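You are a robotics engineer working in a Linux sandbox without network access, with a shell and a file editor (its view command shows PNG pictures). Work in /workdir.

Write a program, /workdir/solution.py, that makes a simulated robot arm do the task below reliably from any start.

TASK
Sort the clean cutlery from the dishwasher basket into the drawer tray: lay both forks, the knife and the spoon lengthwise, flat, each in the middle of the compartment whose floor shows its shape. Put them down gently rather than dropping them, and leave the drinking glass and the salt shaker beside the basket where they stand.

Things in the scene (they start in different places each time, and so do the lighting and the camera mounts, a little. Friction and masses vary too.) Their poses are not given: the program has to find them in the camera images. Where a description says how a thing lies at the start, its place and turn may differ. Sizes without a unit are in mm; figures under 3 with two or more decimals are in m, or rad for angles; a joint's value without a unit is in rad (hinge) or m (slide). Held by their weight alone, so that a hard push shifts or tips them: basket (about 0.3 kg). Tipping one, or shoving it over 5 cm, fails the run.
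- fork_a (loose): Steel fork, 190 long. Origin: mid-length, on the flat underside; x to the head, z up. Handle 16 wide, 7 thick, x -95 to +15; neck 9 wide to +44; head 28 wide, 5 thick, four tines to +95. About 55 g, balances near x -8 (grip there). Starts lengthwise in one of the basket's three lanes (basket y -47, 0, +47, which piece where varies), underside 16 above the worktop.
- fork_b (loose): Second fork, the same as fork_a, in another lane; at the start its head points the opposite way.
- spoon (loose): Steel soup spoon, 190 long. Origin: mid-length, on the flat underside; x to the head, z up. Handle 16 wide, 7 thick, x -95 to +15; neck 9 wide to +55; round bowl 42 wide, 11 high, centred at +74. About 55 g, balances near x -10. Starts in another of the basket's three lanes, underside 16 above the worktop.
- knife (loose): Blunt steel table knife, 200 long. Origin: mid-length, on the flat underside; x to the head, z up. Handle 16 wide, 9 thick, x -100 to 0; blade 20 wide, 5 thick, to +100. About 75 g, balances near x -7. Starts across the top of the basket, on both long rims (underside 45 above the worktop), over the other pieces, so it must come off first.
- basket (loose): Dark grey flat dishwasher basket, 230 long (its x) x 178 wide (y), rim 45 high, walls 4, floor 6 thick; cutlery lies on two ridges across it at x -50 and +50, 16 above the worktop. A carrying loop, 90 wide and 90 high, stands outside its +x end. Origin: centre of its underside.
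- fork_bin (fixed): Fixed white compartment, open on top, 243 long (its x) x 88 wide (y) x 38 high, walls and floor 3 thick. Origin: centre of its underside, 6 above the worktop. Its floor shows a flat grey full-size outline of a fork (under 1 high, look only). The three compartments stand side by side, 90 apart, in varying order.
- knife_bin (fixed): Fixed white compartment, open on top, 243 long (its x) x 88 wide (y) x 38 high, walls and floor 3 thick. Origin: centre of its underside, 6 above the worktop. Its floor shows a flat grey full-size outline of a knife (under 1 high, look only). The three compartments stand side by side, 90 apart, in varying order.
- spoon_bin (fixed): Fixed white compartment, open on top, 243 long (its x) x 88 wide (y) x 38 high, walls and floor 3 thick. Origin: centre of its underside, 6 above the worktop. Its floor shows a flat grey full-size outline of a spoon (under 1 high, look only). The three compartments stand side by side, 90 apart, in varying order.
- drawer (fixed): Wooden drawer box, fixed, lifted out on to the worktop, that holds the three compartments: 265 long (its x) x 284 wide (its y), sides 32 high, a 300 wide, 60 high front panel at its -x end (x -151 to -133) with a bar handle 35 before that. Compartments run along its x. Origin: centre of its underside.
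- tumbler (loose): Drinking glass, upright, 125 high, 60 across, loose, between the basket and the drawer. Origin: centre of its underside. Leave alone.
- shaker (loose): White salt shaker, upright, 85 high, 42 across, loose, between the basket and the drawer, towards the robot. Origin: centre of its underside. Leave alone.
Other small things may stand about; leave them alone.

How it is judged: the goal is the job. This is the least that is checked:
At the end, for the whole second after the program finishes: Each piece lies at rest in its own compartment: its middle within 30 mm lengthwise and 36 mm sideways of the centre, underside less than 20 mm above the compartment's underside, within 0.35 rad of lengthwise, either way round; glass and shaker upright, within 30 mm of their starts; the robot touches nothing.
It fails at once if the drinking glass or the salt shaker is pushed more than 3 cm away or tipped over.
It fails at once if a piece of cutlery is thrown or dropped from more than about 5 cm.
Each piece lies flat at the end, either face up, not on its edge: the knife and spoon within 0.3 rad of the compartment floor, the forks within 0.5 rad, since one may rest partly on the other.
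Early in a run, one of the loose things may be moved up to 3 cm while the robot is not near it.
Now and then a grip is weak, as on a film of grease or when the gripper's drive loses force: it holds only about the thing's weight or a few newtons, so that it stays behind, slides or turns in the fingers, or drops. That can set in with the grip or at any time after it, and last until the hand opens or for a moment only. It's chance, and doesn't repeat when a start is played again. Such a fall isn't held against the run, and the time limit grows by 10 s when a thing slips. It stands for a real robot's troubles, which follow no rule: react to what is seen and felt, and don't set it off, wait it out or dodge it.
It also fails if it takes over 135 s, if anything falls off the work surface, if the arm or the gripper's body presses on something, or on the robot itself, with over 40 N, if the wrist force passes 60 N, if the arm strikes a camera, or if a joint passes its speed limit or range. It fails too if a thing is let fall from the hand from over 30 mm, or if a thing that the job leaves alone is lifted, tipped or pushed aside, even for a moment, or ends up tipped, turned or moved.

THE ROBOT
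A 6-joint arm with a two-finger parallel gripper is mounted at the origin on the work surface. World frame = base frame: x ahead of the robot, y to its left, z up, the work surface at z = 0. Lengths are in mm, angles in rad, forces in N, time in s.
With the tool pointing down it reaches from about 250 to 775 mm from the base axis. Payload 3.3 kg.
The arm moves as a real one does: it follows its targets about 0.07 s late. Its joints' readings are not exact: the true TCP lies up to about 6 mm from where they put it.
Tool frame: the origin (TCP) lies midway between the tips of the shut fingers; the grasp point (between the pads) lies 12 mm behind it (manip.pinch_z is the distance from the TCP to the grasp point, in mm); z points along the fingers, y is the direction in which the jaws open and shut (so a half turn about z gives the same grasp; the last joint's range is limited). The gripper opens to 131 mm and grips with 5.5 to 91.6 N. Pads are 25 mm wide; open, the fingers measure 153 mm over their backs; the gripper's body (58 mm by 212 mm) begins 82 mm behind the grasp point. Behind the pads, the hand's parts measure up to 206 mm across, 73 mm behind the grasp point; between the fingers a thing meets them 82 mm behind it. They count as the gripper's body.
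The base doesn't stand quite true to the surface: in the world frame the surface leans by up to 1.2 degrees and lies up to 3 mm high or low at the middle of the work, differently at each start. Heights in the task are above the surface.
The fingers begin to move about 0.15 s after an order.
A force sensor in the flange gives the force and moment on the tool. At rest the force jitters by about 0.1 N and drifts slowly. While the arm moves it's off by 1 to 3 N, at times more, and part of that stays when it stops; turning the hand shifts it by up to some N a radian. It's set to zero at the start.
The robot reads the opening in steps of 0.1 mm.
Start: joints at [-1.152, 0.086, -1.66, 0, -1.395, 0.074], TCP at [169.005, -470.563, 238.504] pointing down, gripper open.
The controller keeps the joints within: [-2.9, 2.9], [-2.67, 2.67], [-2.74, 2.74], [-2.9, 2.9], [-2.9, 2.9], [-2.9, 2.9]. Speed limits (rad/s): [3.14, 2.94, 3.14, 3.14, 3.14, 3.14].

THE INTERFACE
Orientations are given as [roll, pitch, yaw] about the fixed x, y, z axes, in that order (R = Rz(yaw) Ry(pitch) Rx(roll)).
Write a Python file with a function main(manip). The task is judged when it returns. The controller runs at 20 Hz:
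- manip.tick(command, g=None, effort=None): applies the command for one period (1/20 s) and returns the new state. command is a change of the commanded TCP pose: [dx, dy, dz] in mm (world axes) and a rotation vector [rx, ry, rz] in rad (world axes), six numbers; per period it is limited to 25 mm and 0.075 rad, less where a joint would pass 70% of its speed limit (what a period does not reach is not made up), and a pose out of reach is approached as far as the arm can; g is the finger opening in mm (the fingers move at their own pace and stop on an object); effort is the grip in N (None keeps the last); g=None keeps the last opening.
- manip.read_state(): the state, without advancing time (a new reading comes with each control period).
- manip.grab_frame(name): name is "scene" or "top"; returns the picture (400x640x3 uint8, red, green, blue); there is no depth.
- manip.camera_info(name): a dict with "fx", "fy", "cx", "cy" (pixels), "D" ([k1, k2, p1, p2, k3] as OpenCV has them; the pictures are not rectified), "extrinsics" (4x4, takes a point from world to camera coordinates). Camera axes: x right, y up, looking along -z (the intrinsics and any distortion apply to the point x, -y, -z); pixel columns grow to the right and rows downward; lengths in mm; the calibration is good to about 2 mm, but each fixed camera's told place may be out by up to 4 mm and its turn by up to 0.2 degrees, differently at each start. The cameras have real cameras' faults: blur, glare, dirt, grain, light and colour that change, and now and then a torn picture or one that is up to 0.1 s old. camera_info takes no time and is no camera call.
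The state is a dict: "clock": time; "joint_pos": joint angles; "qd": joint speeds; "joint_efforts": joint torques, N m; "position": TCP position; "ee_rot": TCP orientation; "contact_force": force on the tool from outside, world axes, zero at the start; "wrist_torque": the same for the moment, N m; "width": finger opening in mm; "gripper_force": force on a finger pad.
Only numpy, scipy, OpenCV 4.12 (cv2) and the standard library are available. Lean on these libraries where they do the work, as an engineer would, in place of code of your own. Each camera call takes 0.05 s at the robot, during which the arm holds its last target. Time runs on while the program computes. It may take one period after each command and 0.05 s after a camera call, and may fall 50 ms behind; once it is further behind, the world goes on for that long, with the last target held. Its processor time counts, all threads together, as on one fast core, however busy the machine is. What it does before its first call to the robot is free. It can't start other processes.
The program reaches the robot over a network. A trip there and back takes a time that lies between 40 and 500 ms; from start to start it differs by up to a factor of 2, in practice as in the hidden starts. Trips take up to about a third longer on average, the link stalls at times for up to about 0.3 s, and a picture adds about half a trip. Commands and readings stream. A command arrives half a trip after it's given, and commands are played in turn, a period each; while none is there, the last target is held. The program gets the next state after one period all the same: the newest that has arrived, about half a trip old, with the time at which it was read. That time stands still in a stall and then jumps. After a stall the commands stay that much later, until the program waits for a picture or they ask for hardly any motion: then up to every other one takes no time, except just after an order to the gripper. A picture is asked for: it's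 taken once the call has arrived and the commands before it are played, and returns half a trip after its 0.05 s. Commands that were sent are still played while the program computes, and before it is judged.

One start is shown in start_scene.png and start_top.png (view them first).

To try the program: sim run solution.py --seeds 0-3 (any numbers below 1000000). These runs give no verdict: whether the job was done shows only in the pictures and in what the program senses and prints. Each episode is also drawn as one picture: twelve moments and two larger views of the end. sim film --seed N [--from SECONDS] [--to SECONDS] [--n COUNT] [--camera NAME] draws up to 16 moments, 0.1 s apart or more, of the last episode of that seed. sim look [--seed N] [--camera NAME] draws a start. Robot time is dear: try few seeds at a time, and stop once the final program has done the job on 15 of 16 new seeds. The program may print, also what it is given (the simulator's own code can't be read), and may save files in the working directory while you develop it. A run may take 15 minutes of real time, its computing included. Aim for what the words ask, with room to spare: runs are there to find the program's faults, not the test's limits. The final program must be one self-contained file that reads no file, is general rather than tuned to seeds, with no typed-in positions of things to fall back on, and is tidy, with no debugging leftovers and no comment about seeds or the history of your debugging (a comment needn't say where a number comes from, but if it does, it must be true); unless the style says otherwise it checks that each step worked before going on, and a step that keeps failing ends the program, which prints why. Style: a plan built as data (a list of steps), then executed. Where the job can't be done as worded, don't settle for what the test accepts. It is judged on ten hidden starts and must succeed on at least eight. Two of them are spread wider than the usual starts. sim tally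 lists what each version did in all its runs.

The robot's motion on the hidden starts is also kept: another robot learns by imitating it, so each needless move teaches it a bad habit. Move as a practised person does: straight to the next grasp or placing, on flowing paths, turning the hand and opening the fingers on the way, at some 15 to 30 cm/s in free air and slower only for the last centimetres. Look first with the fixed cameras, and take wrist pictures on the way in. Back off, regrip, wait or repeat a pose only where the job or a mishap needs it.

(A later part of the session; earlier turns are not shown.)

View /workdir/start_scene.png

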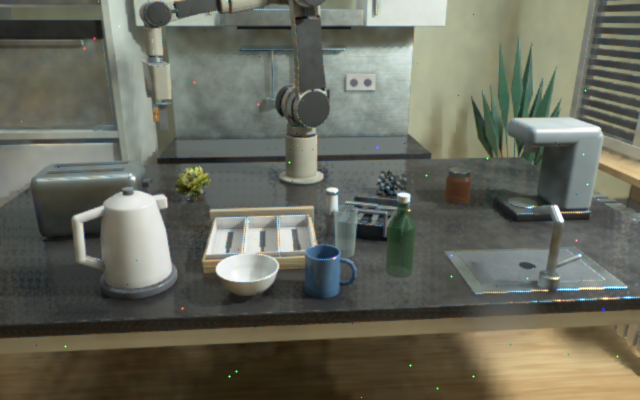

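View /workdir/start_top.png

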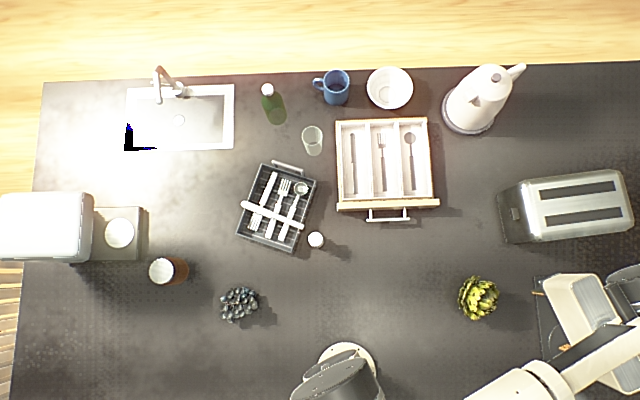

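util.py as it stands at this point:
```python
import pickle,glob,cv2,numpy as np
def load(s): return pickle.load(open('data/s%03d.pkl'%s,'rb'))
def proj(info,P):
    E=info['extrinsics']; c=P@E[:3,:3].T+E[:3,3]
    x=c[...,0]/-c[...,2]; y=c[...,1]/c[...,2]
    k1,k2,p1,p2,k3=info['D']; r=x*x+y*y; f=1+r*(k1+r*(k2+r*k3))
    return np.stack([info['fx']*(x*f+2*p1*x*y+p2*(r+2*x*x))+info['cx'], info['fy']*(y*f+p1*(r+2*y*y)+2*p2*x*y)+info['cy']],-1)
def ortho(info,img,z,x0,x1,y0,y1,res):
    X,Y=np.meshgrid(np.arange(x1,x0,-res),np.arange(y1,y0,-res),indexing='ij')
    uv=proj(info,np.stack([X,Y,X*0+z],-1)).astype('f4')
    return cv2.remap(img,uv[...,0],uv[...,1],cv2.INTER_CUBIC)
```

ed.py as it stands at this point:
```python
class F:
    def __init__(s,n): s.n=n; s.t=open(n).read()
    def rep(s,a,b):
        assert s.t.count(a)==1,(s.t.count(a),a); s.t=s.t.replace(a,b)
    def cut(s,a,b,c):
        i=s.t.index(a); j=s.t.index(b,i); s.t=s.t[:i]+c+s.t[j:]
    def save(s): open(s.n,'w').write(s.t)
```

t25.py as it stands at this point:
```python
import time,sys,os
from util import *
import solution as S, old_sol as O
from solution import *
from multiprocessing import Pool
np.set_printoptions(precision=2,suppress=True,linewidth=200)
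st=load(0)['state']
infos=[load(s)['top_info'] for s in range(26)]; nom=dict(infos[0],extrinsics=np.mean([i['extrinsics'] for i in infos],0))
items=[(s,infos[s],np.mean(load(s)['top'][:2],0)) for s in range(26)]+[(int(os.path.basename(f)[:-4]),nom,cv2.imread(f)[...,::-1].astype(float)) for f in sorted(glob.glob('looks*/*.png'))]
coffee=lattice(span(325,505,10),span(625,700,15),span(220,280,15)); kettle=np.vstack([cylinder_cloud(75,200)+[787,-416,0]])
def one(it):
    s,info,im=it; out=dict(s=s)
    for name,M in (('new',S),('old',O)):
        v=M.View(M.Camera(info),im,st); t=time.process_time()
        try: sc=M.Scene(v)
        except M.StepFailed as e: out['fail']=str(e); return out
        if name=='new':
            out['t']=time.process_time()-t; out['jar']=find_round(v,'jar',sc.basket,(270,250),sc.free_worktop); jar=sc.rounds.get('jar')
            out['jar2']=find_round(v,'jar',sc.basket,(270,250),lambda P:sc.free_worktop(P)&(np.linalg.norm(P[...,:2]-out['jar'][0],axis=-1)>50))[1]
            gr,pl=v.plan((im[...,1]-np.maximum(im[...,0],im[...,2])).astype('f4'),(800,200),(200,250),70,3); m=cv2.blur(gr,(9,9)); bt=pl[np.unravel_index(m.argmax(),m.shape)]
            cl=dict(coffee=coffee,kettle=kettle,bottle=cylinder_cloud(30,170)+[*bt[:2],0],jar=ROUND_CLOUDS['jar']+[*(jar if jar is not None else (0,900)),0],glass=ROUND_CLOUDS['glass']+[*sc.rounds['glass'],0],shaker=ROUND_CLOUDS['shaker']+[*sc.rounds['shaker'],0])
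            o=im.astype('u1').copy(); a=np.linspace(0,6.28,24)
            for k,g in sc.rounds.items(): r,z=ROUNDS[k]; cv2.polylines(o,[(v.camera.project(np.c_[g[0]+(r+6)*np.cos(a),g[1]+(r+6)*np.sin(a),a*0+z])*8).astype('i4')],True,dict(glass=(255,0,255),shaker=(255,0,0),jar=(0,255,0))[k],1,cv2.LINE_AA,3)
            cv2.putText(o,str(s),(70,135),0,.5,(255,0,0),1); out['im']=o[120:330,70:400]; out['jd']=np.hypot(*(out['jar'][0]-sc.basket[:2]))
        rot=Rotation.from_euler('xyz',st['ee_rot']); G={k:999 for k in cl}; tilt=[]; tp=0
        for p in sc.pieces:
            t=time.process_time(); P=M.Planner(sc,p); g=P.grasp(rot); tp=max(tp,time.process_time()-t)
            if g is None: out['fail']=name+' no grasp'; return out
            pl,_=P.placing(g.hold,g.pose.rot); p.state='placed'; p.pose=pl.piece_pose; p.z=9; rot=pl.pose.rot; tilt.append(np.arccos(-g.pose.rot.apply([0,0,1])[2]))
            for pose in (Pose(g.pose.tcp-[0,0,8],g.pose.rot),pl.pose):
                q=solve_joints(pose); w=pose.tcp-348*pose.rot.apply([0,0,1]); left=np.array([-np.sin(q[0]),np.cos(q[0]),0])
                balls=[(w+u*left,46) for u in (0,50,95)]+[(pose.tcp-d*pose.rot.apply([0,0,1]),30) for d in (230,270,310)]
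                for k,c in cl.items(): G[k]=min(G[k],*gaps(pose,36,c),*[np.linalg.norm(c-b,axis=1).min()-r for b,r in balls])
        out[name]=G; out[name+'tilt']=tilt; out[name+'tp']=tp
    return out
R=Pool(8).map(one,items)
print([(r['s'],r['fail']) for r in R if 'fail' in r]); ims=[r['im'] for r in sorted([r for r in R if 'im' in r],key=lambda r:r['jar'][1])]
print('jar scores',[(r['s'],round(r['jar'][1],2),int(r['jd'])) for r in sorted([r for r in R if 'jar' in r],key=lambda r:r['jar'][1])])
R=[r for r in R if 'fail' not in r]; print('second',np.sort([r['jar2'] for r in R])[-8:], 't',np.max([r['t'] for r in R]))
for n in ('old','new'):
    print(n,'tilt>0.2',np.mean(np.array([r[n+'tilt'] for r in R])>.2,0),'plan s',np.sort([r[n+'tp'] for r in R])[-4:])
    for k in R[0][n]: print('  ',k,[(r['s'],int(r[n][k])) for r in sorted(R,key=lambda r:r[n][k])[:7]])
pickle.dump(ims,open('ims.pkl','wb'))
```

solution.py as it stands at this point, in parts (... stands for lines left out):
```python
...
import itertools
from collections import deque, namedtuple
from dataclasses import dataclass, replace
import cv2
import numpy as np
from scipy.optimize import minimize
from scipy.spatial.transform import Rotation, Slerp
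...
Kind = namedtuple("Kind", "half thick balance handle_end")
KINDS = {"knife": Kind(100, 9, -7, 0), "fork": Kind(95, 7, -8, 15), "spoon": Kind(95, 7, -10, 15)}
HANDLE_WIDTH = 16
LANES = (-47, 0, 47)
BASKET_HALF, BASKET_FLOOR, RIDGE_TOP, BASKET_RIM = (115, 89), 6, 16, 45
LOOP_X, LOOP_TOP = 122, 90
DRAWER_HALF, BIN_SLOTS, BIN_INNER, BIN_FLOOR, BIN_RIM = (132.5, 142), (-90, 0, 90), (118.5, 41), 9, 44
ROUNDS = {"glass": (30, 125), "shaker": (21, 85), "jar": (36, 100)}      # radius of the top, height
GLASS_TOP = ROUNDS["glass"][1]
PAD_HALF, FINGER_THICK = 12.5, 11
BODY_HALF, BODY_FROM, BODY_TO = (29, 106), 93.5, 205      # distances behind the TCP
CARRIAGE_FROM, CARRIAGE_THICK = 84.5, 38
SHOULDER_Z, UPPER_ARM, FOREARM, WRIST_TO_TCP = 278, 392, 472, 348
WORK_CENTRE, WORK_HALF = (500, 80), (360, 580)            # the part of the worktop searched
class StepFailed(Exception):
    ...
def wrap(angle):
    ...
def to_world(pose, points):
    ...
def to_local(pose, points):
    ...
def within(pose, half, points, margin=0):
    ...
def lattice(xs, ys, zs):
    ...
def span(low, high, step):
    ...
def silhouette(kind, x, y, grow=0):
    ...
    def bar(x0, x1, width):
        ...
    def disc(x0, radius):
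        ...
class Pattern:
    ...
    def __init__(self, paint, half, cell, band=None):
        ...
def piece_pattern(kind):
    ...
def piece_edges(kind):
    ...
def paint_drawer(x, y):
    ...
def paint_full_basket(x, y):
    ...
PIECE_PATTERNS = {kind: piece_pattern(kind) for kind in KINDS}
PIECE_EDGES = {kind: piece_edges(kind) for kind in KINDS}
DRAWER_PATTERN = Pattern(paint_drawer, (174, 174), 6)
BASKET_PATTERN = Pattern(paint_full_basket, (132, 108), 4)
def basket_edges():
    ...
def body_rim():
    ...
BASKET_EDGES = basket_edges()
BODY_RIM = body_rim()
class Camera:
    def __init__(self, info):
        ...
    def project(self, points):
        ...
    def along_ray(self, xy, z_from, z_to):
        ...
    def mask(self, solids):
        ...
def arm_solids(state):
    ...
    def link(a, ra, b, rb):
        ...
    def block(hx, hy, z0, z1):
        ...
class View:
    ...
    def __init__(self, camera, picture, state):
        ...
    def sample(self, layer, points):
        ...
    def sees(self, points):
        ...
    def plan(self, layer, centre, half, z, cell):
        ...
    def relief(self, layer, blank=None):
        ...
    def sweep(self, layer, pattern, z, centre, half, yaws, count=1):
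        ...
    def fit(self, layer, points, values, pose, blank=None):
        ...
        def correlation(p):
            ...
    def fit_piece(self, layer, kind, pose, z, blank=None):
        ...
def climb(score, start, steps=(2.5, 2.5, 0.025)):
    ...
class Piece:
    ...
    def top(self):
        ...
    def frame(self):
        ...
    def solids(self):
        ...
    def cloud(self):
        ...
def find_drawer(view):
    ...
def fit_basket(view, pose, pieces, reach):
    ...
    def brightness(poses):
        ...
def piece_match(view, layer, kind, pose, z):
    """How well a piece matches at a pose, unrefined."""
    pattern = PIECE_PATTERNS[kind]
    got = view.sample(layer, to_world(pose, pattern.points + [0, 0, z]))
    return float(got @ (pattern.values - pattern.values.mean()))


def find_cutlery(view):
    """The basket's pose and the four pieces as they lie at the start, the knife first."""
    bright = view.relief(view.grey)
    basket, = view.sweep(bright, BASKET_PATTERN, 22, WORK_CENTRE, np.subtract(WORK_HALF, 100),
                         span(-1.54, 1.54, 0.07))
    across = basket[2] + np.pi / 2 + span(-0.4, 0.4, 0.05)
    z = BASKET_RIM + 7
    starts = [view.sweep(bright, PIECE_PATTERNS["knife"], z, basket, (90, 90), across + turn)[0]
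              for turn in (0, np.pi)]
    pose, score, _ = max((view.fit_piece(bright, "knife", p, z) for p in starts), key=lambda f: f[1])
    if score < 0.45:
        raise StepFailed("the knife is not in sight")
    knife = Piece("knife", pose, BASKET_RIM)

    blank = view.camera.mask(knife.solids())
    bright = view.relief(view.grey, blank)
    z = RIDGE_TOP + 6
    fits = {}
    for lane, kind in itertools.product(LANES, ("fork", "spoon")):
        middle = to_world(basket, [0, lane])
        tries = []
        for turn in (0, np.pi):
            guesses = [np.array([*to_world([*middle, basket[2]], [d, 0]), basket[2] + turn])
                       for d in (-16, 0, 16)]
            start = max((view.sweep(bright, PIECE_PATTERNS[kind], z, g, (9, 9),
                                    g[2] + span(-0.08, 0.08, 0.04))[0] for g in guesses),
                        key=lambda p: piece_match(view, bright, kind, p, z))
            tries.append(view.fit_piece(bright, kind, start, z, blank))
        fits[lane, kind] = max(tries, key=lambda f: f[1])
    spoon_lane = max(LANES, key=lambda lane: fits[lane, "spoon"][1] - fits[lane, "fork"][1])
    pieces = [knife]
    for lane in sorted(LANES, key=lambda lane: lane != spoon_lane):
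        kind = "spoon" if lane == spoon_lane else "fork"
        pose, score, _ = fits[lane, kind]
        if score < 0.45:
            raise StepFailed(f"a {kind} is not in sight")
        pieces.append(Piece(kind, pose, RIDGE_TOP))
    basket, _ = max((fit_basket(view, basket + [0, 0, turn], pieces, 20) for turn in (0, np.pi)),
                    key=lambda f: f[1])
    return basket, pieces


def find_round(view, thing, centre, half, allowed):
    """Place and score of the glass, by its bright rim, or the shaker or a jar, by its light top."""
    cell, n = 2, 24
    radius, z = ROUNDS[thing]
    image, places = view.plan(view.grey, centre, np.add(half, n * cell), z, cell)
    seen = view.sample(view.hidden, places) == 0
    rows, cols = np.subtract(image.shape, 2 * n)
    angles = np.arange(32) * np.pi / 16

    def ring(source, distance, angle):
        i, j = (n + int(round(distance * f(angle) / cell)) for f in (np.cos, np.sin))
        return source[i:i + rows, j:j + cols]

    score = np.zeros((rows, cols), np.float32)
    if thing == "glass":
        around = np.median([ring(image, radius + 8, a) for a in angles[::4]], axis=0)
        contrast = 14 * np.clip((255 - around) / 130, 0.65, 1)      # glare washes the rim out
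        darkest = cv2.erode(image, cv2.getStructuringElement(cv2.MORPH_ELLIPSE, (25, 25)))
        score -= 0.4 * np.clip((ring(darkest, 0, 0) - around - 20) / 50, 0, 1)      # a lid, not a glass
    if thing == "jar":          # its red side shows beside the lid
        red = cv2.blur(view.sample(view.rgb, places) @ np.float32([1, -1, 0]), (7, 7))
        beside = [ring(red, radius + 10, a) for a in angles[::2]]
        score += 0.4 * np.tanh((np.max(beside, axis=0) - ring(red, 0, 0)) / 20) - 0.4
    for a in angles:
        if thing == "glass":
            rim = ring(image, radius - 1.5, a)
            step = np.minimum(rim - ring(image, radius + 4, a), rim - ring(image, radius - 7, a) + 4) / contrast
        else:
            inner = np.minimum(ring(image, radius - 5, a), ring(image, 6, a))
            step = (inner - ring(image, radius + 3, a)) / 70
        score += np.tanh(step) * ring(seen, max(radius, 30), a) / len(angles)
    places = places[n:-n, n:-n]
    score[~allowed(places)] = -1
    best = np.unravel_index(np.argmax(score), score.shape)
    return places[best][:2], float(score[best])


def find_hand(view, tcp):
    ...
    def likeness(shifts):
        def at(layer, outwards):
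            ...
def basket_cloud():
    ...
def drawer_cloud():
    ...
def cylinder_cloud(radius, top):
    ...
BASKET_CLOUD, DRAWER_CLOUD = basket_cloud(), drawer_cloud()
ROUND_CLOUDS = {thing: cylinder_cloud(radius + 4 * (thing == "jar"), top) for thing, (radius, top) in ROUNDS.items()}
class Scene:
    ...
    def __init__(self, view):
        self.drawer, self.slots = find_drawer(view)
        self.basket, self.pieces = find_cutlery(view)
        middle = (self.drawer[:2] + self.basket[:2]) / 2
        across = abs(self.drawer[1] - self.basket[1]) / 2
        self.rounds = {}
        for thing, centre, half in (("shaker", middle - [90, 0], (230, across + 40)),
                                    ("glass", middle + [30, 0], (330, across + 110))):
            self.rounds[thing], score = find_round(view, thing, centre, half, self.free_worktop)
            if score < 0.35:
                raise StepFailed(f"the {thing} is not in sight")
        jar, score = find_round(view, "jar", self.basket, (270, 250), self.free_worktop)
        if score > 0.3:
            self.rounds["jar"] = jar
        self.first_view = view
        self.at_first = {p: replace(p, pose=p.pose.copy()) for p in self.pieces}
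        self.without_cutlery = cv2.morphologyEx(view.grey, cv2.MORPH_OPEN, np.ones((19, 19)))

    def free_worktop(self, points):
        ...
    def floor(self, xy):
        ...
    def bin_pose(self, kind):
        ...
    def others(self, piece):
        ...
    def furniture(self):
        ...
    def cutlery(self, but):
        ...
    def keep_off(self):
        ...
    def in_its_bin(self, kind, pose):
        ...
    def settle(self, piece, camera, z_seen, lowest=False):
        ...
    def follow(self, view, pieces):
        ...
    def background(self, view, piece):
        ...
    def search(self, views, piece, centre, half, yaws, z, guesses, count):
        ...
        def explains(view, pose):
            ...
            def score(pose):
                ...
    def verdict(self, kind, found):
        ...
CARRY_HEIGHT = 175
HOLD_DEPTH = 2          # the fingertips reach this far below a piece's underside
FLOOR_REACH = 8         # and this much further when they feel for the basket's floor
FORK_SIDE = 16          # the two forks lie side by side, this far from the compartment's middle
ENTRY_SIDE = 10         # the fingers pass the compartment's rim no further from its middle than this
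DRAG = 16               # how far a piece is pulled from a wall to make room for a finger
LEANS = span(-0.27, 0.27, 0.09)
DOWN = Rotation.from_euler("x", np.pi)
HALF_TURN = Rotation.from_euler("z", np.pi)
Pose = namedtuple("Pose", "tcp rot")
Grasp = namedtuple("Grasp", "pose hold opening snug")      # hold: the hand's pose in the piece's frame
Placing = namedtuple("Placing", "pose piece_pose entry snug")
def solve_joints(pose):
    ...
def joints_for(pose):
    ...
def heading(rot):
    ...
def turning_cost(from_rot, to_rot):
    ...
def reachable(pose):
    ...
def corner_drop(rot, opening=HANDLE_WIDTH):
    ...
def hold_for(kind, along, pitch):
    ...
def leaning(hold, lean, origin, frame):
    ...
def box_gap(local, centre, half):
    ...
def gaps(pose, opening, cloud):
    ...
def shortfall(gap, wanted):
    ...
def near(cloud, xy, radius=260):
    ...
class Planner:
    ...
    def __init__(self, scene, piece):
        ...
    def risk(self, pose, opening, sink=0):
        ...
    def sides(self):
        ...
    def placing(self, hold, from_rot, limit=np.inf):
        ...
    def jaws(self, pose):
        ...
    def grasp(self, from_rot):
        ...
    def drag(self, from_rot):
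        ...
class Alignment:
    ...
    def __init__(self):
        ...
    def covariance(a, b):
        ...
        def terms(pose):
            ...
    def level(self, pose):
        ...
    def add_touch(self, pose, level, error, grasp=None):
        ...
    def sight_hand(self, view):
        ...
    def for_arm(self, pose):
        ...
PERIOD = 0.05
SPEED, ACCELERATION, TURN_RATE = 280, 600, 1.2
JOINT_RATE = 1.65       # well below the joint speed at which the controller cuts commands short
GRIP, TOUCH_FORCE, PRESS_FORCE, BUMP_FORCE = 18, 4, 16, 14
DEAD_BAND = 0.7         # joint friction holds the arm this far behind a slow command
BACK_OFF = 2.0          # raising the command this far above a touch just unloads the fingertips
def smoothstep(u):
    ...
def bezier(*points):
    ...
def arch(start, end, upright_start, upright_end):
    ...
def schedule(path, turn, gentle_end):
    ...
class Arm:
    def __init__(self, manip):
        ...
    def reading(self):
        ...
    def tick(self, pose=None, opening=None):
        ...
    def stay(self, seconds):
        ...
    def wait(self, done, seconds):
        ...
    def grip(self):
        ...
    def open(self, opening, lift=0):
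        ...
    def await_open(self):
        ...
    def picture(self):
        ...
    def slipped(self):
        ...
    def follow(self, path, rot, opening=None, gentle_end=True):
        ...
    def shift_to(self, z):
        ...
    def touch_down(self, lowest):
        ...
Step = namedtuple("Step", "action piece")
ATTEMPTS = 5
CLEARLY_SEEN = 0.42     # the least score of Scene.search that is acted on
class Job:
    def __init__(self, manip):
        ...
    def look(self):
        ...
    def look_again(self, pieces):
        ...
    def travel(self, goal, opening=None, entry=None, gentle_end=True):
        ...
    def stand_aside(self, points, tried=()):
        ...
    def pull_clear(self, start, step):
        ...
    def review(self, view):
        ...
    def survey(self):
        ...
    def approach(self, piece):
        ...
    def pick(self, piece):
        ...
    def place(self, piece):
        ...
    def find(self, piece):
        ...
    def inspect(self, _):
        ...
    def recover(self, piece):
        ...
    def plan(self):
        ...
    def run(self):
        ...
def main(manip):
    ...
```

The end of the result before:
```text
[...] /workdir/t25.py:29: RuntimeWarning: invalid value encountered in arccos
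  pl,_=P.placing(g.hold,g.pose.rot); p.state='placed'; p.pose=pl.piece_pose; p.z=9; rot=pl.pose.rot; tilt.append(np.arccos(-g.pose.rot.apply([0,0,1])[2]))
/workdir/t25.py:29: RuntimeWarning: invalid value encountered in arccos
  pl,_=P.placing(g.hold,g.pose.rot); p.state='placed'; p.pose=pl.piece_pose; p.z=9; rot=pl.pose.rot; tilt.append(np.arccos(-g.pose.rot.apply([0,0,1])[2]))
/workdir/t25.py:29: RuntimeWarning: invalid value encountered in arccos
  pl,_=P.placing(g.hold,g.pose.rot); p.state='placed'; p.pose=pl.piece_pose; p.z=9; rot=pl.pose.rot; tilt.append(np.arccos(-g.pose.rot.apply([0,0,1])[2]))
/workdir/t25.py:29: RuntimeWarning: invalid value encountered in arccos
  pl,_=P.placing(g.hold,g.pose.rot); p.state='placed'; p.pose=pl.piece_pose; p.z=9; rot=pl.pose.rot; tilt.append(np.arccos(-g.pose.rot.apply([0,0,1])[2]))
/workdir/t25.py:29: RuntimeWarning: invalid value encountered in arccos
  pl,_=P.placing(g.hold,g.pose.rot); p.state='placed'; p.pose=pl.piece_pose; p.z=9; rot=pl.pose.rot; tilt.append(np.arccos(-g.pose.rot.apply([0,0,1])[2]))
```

```bash
cd /workdir && cat > t26.py <<'E'
from util import *
from solution import *
np.set_printoptions(precision=2,suppress=True,linewidth=200)
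st=load(0)['state']
infos=[load(s)['top_info'] for s in range(26)]; nom=dict(infos[0],extrinsics=np.mean([i['extrinsics'] for i in infos],0))
top=[]
for s in (521,528,537):
    im=cv2.imread('looks2/%d.png'%s)[...,::-1].astype(float); v=View(Camera(nom),im,st); dr,_=find_drawer(v); b,_=find_cutlery(v)
    print(s,dr,b,find_round(v,'shaker',(450,100),(250,300),lambda P:~within(b,BASKET_HALF,P,15)&~within(dr,DRAWER_HALF,P,15)))
    top.append(cv2.resize(im.astype('u1')[90:330,120:450],None,fx=2,fy=2,interpolation=cv2.INTER_CUBIC))
ims=pickle.load(open('ims.pkl','rb'))[52:76]
cv2.imwrite('v.png',np.vstack([np.hstack(top)]+[np.hstack(ims[i:i+6]) for i in range(0,24,6)])[...,::-1])
E
python3 t26.py
```

View /workdir/v.png

```text
521 [ 430.94 -104.49    0.01] [225.95 -76.67   1.56] (array([350., 114.]), 0.934007465839386)
528 [ 587.01 -210.43   -0.08] [ 374.49 -255.03    1.49] (array([462.,  80.]), 0.6422337889671326)
537 [ 615.03 -109.84   -0.06] [601.75 186.26  -0.11] (array([268.,  16.]), 0.982589066028595)
```

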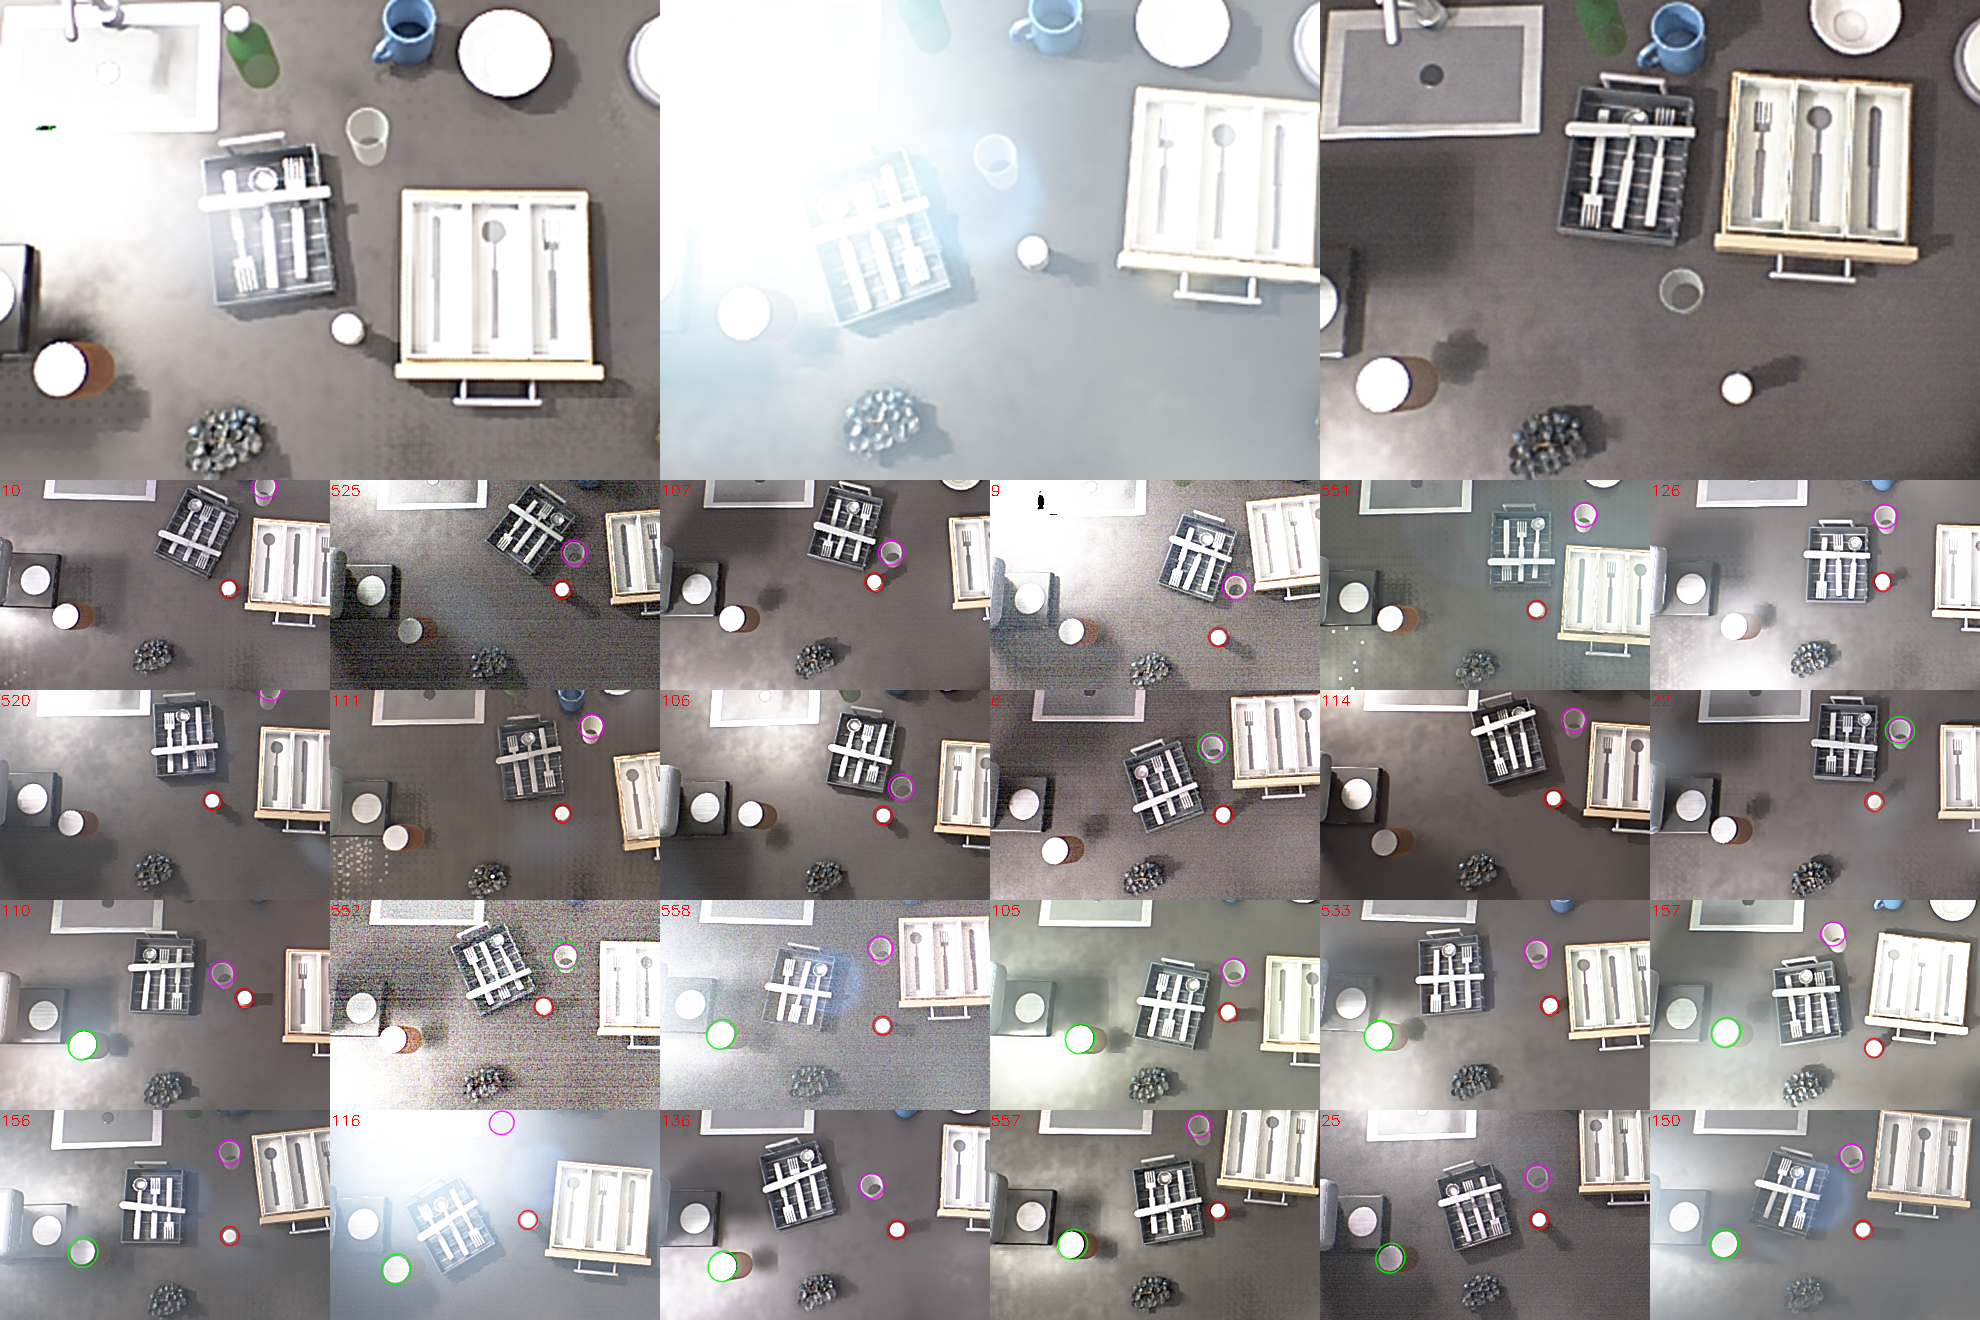

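```bash
cd /workdir && cat > e39.py <<'E'
from ed import F
f=F('part1.py')
f.rep('''def find_cutlery(view):''','''def find_cutlery(view, drawer):''')
f.rep('''    bright = view.relief(view.grey)
    basket, = view.sweep(''','''    over_drawer = view.camera.mask([to_world(drawer, lattice([-190, 140], [-155, 155], [0, 60]))])
    bright = view.relief(view.grey, over_drawer)
    basket, = view.sweep(''')
f.rep('''    blank = view.camera.mask(knife.solids())
''','''    blank = view.camera.mask(knife.solids()) | over_drawer
''')
f.save()
f=F('part2.py')
f.rep("find_cutlery(view)","find_cutlery(view, self.drawer)")
f.rep('("shaker", middle - [90, 0], (230, across + 40))','("shaker", middle - [120, 0], (290, across + 70))')
f.rep('''        jar, score = find_round(view, "jar", self.basket, (270, 250), self.free_worktop)
''','''        jar, score = find_round(view, "jar", self.basket, (270, 250), lambda points: (
            self.free_worktop(points) & (np.linalg.norm(points[..., :2] - self.rounds["glass"], axis=-1) > 50)))
''')
f.save()
E
python3 e39.py; cat part1.py part2.py > solution.py
mkdir -p looks3; for s in $(seq 600 719); do echo $s; done | xargs -P1 -I{} sh -c 'f=$(sim look --seed {} --camera top | awk "{print \$NF}"); mv $f looks3/{}.png'
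cat > t27.py <<'E'
import time,sys,os
from util import *
from solution import *
import solution as S
from multiprocessing import Pool
np.set_printoptions(precision=2,suppress=True,linewidth=200)
st=load(0)['state']
infos=[load(s)['top_info'] for s in range(26)]; nom=dict(infos[0],extrinsics=np.mean([i['extrinsics'] for i in infos],0))
items=[(s,infos[s],np.mean(load(s)['top'][:2],0)) for s in range(26)]+[(int(os.path.basename(f)[:-4]),nom,cv2.imread(f)[...,::-1].astype(float)) for f in sorted(glob.glob('looks*/*.png'))]
def one(it):
    s,info,im=it; cam=Camera(info); v=View(cam,im,st); o=im.astype('u1').copy(); why=[]
    def poly(P,c): cv2.polylines(o,[(cam.project(np.array(P,float))*8).astype('i4')],True,c,1,cv2.LINE_AA,3)
    try:
        sc=Scene(v); b=sc.basket; dr=sc.drawer
        loc=[np.r_[to_local(b,p.pose[:2]).round(),round(wrap(p.pose[2]-b[2]),1)] for p in sc.pieces]
        if abs(loc[0][2]-1.57)>.25 or abs(loc[1][2])>.15 or abs(abs(loc[2][2]-loc[3][2])-3.1)>.25 or max(abs(l[0]) for l in loc[1:])>17 or abs(b[2])>1 or b[1]<100 or abs(loc[0][1])>14 or np.abs(np.sort([l[1] for l in loc[1:]])-LANES).max()>8: why.append(('odd',np.array(loc).tolist(),b))
        for k in ('glass','shaker'):
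            g=sc.rounds[k]; c=find_round(v,k,g,(6,6),sc.free_worktop)[1]
            if c<(.45 if k=='glass' else .7) or g[0]>790 or g[0]<200 or g[1]>b[1]+90: why.append((k,round(c,2),g))
        col=dict(knife=(255,0,0),fork=(0,200,0),spoon=(0,100,255)); a=np.linspace(0,6.28,24)
        for p in sc.pieces: poly(to_world(p.pose,[[-95,0,p.top],[20,0,p.top]]),col[p.kind])
        for kk,y in sc.slots.items(): poly(to_world(dr,[[-95,y,9],[-20,y,9]]),col[kk])
        poly(to_world(b,[[115,89,45],[115,-89,45],[-115,-89,45],[-115,89,45]]),(255,160,0))
        for k,g in sc.rounds.items(): r,z=ROUNDS[k]; poly(np.c_[g[0]+(r+6)*np.cos(a),g[1]+(r+6)*np.sin(a),a*0+z],dict(glass=(255,0,255),shaker=(255,0,0),jar=(0,255,0))[k])
        rot=Rotation.from_euler('xyz',st['ee_rot'])
        for p in sc.pieces:
            P=Planner(sc,p); g=P.grasp(rot)
            if g is None: why.append('no grasp '+p.kind); break
            pl,_=P.placing(g.hold,g.pose.rot); p.state='placed'; p.pose=pl.piece_pose; p.z=9; rot=pl.pose.rot
    except StepFailed as e: why.append(str(e))
    cv2.putText(o,str(s),(115,105),0,.5,(255,0,0),1)
    return s,why,o[85:320,110:460]
R=Pool(8).map(one,items); print(len(R)); bad=[r for r in R if r[1] or r[0] in (521,528,537)]
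for r in bad: print(r[0],r[1])
ims=[cv2.resize(r[2],None,fx=1.4,fy=1.4) for r in bad[:20]]
while len(ims)%4: ims.append(ims[0]*0)
cv2.imwrite('v.png',np.vstack([np.hstack(ims[i:i+4]) for i in range(0,len(ims),4)])[...,::-1]); pickle.dump([(r[0],r[2]) for r in R],open('ims.pkl','wb'))
E
python3 t27.py
```

View /workdir/v.png

```text
267
116 [('glass', 0.41, array([697.63, 269.82]))]
130 [('glass', 0.44, array([657.74,  -6.58]))]
508 [('odd', [[-46.0, 6.0, -1.7], [4.0, 4.0, 3.1], [11.0, 49.0, -0.0], [7.0, -44.0, 3.1]], array([560.08, 245.37,   3.03]))]
521 []
523 [('odd', [[-24.0, 3.0, -1.6], [-14.0, 0.0, 3.1], [-26.0, 48.0, -3.1], [-12.0, -47.0, -0.0]], array([421.49, 219.24,   3.31]))]
528 [('odd', [[-19.0, 2.0, 1.6], [19.0, 2.0, -0.1], [-5.0, 48.0, -0.0], [18.0, -46.0, 3.1]], array([491.04, 326.57,   3.5 ])), ('shaker', 0.64, array([463.03,  80.07]))]
529 [('shaker', 0.51, array([417.01,  63.8 ]))]
534 [('odd', [[53.0, -1.0, 1.6], [2.0, 49.0, 0.0], [-5.0, -49.0, -0.0], [-23.0, 1.0, 3.1]], array([442.02, 282.63,   0.5 ]))]
537 []
619 [('shaker', 0.62, array([382.24, 129.49]))]
634 [('odd', [[-18.0, -0.0, -1.6], [-6.0, -0.0, -3.1], [-2.0, 46.0, -3.1], [-1.0, -48.0, -0.0]], array([560.48, 330.51,   3.19]))]
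679 [('odd', [[55.0, 1.0, 1.5], [22.0, 48.0, 0.0], [11.0, -47.0, 0.0], [10.0, -0.0, -3.1]], array([488.01, 293.37,  -0.26]))]
694 [('glass', 0.42, array([718.69,   5.14]))]
```

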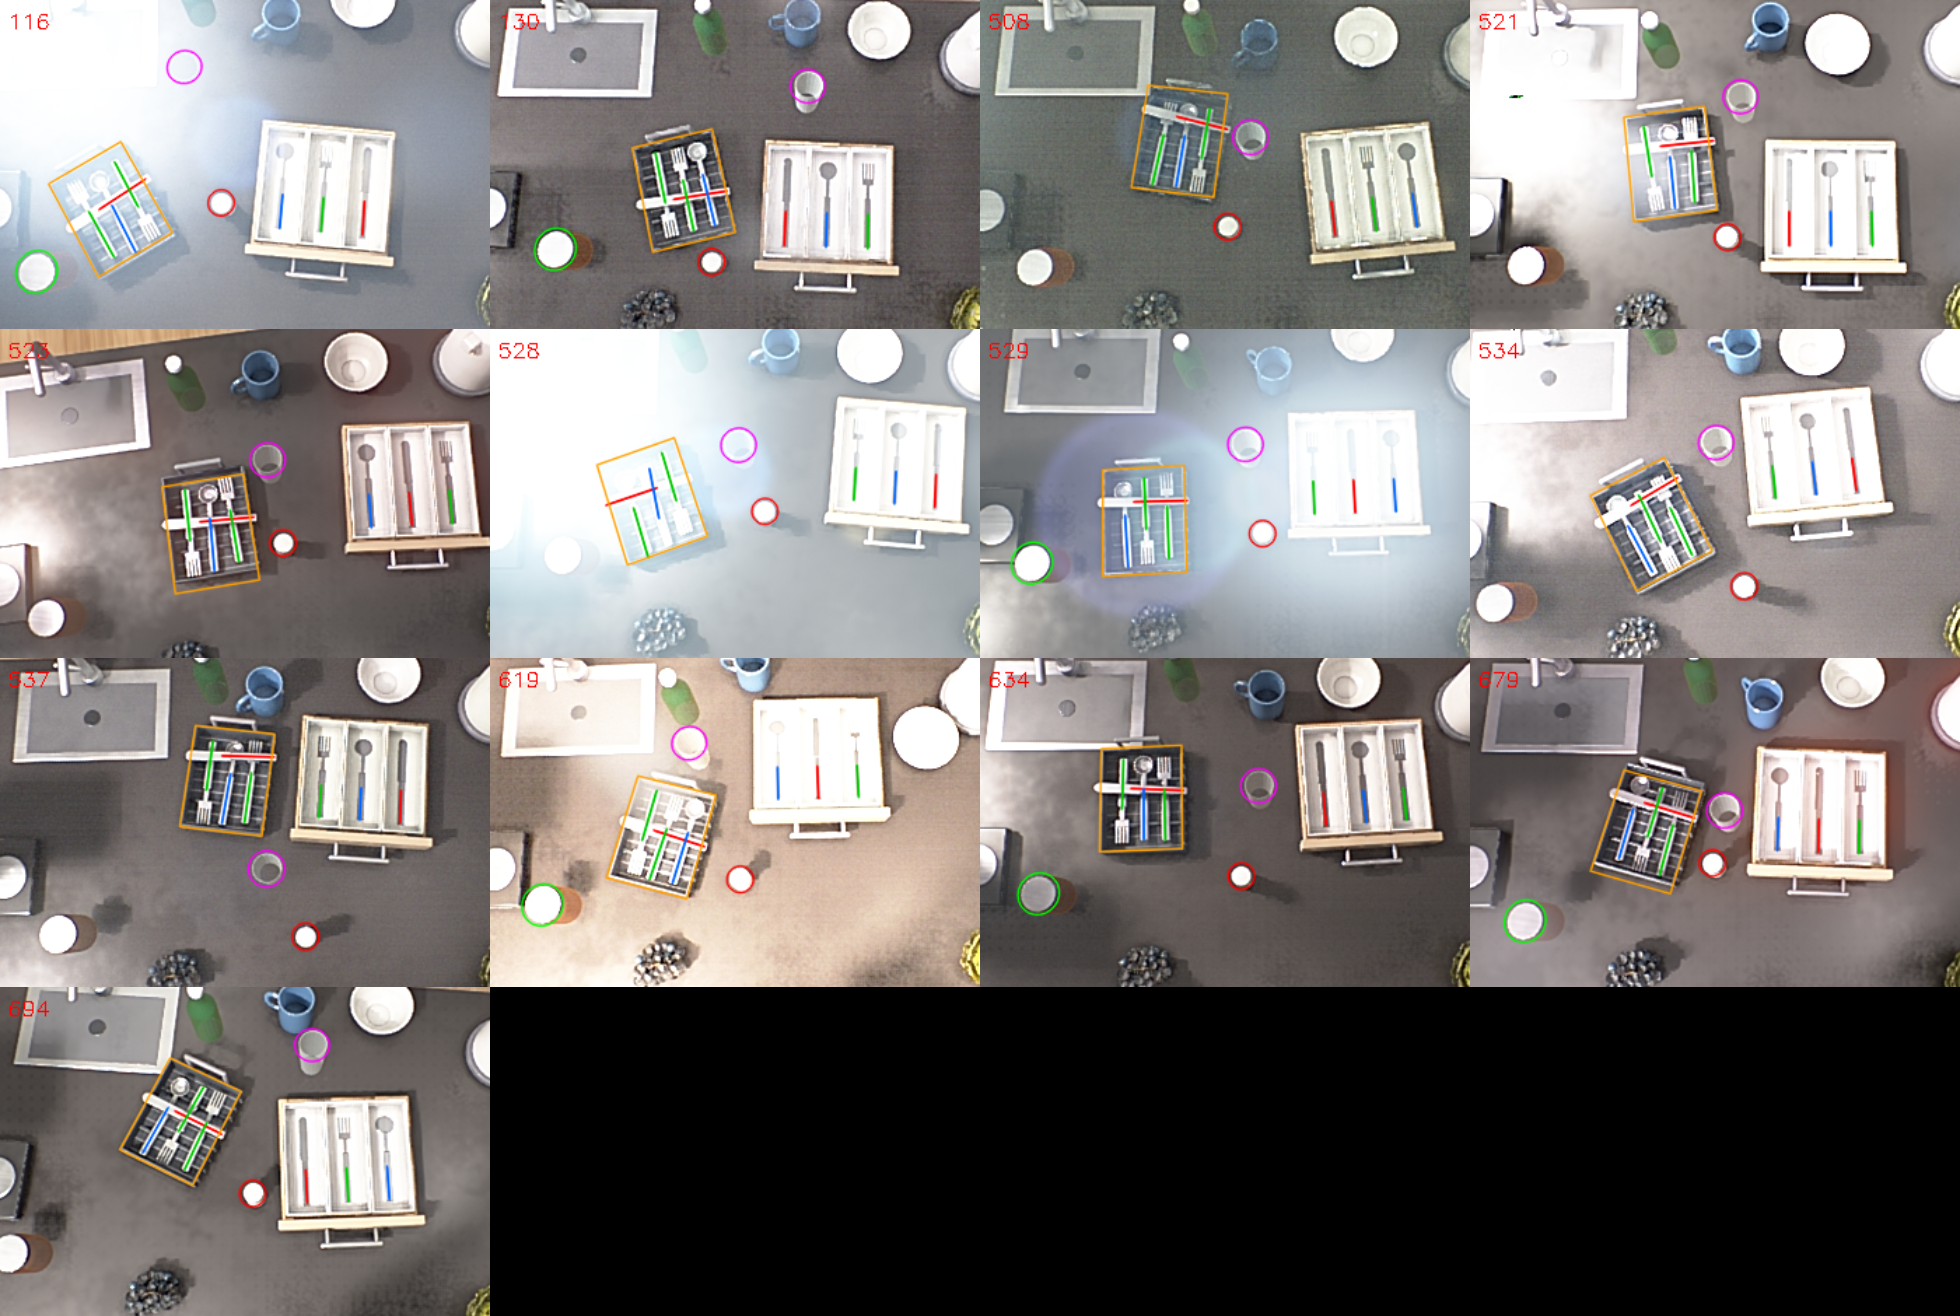

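```bash
cd /workdir && python3 - <<'E'
from ed import F
f=F('part1.py')
f.cut("    basket, _ = max((fit_basket(view, basket + [0, 0, turn]","\n\ndef find_round",'''    loop_away, loop_near = (fit_basket(view, basket + [0, 0, turn], pieces, 20) for turn in (0, np.pi))
    basket, _ = loop_near if loop_near[1] > 1.3 * abs(loop_away[1]) else loop_away
    return basket, pieces
''')
f.save()
E
cat part1.py part2.py > solution.py; python3 t27.py; python3 t12.py | tail -1; awk 'length>120{print FNR": "length}' solution.py; md5sum solution.py;  sim run solution.py --seeds 406-406; sim run solution.py --seeds 129-129; sim tally | tail -1
```

```text
267
116 [('glass', 0.41, array([697.63, 269.82]))]
130 [('glass', 0.44, array([657.74,  -6.58]))]
508 [('odd', [[-46.0, 6.0, -1.7], [4.0, 4.0, 3.1], [11.0, 49.0, -0.0], [7.0, -44.0, 3.1]], array([560.08, 245.37,   3.03]))]
521 []
523 [('odd', [[-24.0, 3.0, -1.6], [-14.0, 0.0, 3.1], [-26.0, 48.0, -3.1], [-12.0, -47.0, -0.0]], array([421.49, 219.24,   3.31]))]
528 [('odd', [[20.0, -2.0, -1.6], [-19.0, -2.0, 3.0], [6.0, -48.0, 3.1], [-17.0, 46.0, -0.0]], array([490.56, 326.21,   0.36])), ('shaker', 0.64, array([462.79,  79.89]))]
529 [('shaker', 0.51, array([417.01,  63.8 ]))]
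534 [('odd', [[53.0, -1.0, 1.6], [2.0, 49.0, 0.0], [-5.0, -49.0, -0.0], [-23.0, 1.0, 3.1]], array([442.02, 282.63,   0.5 ]))]
537 []
619 [('shaker', 0.62, array([382.24, 129.49]))]
679 [('odd', [[55.0, 1.0, 1.5], [22.0, 48.0, 0.0], [11.0, -47.0, 0.0], [10.0, -0.0, -3.1]], array([488.01, 293.37,  -0.26]))]
694 [('glass', 0.42, array([718.69,   5.14]))]
220 0 [ 7.78 10.77 11.66 13.09 14.9  17.42] 1.2033514250000081
d8a3e8c5572175b769d9490e04fc485b  solution.py
seed 406: ran (58.23 s, 1.27 s of it while the program computed)
  peaks (forces smoothed over 0.04 s; joint_speed as a share of its limit): {'wrist_N': 20.28, 'joint_speed': 0.42}
  printed:
    All four pieces are in the drawer.
seed 406 drawn, picture: /workdir/pics/film_92_406.png
1 run
seed 129: ran (64.38 s, 1.52 s of it while the program computed)
  peaks (forces smoothed over 0.04 s; joint_speed as a share of its limit): {'wrist_N': 22.15, 'joint_speed': 0.53}
  printed:
    place knife: it slipped from the fingers; trying again
    All four pieces are in the drawer.
seed 129 drawn, picture: /workdir/pics/film_93_129.png
1 run
version 18, solution.py as it stands: 2 runs, on seeds 129,406; peak wrist force 22 N, highest fall 4 mm, largest shift of a thing to be left alone 1 mm
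```

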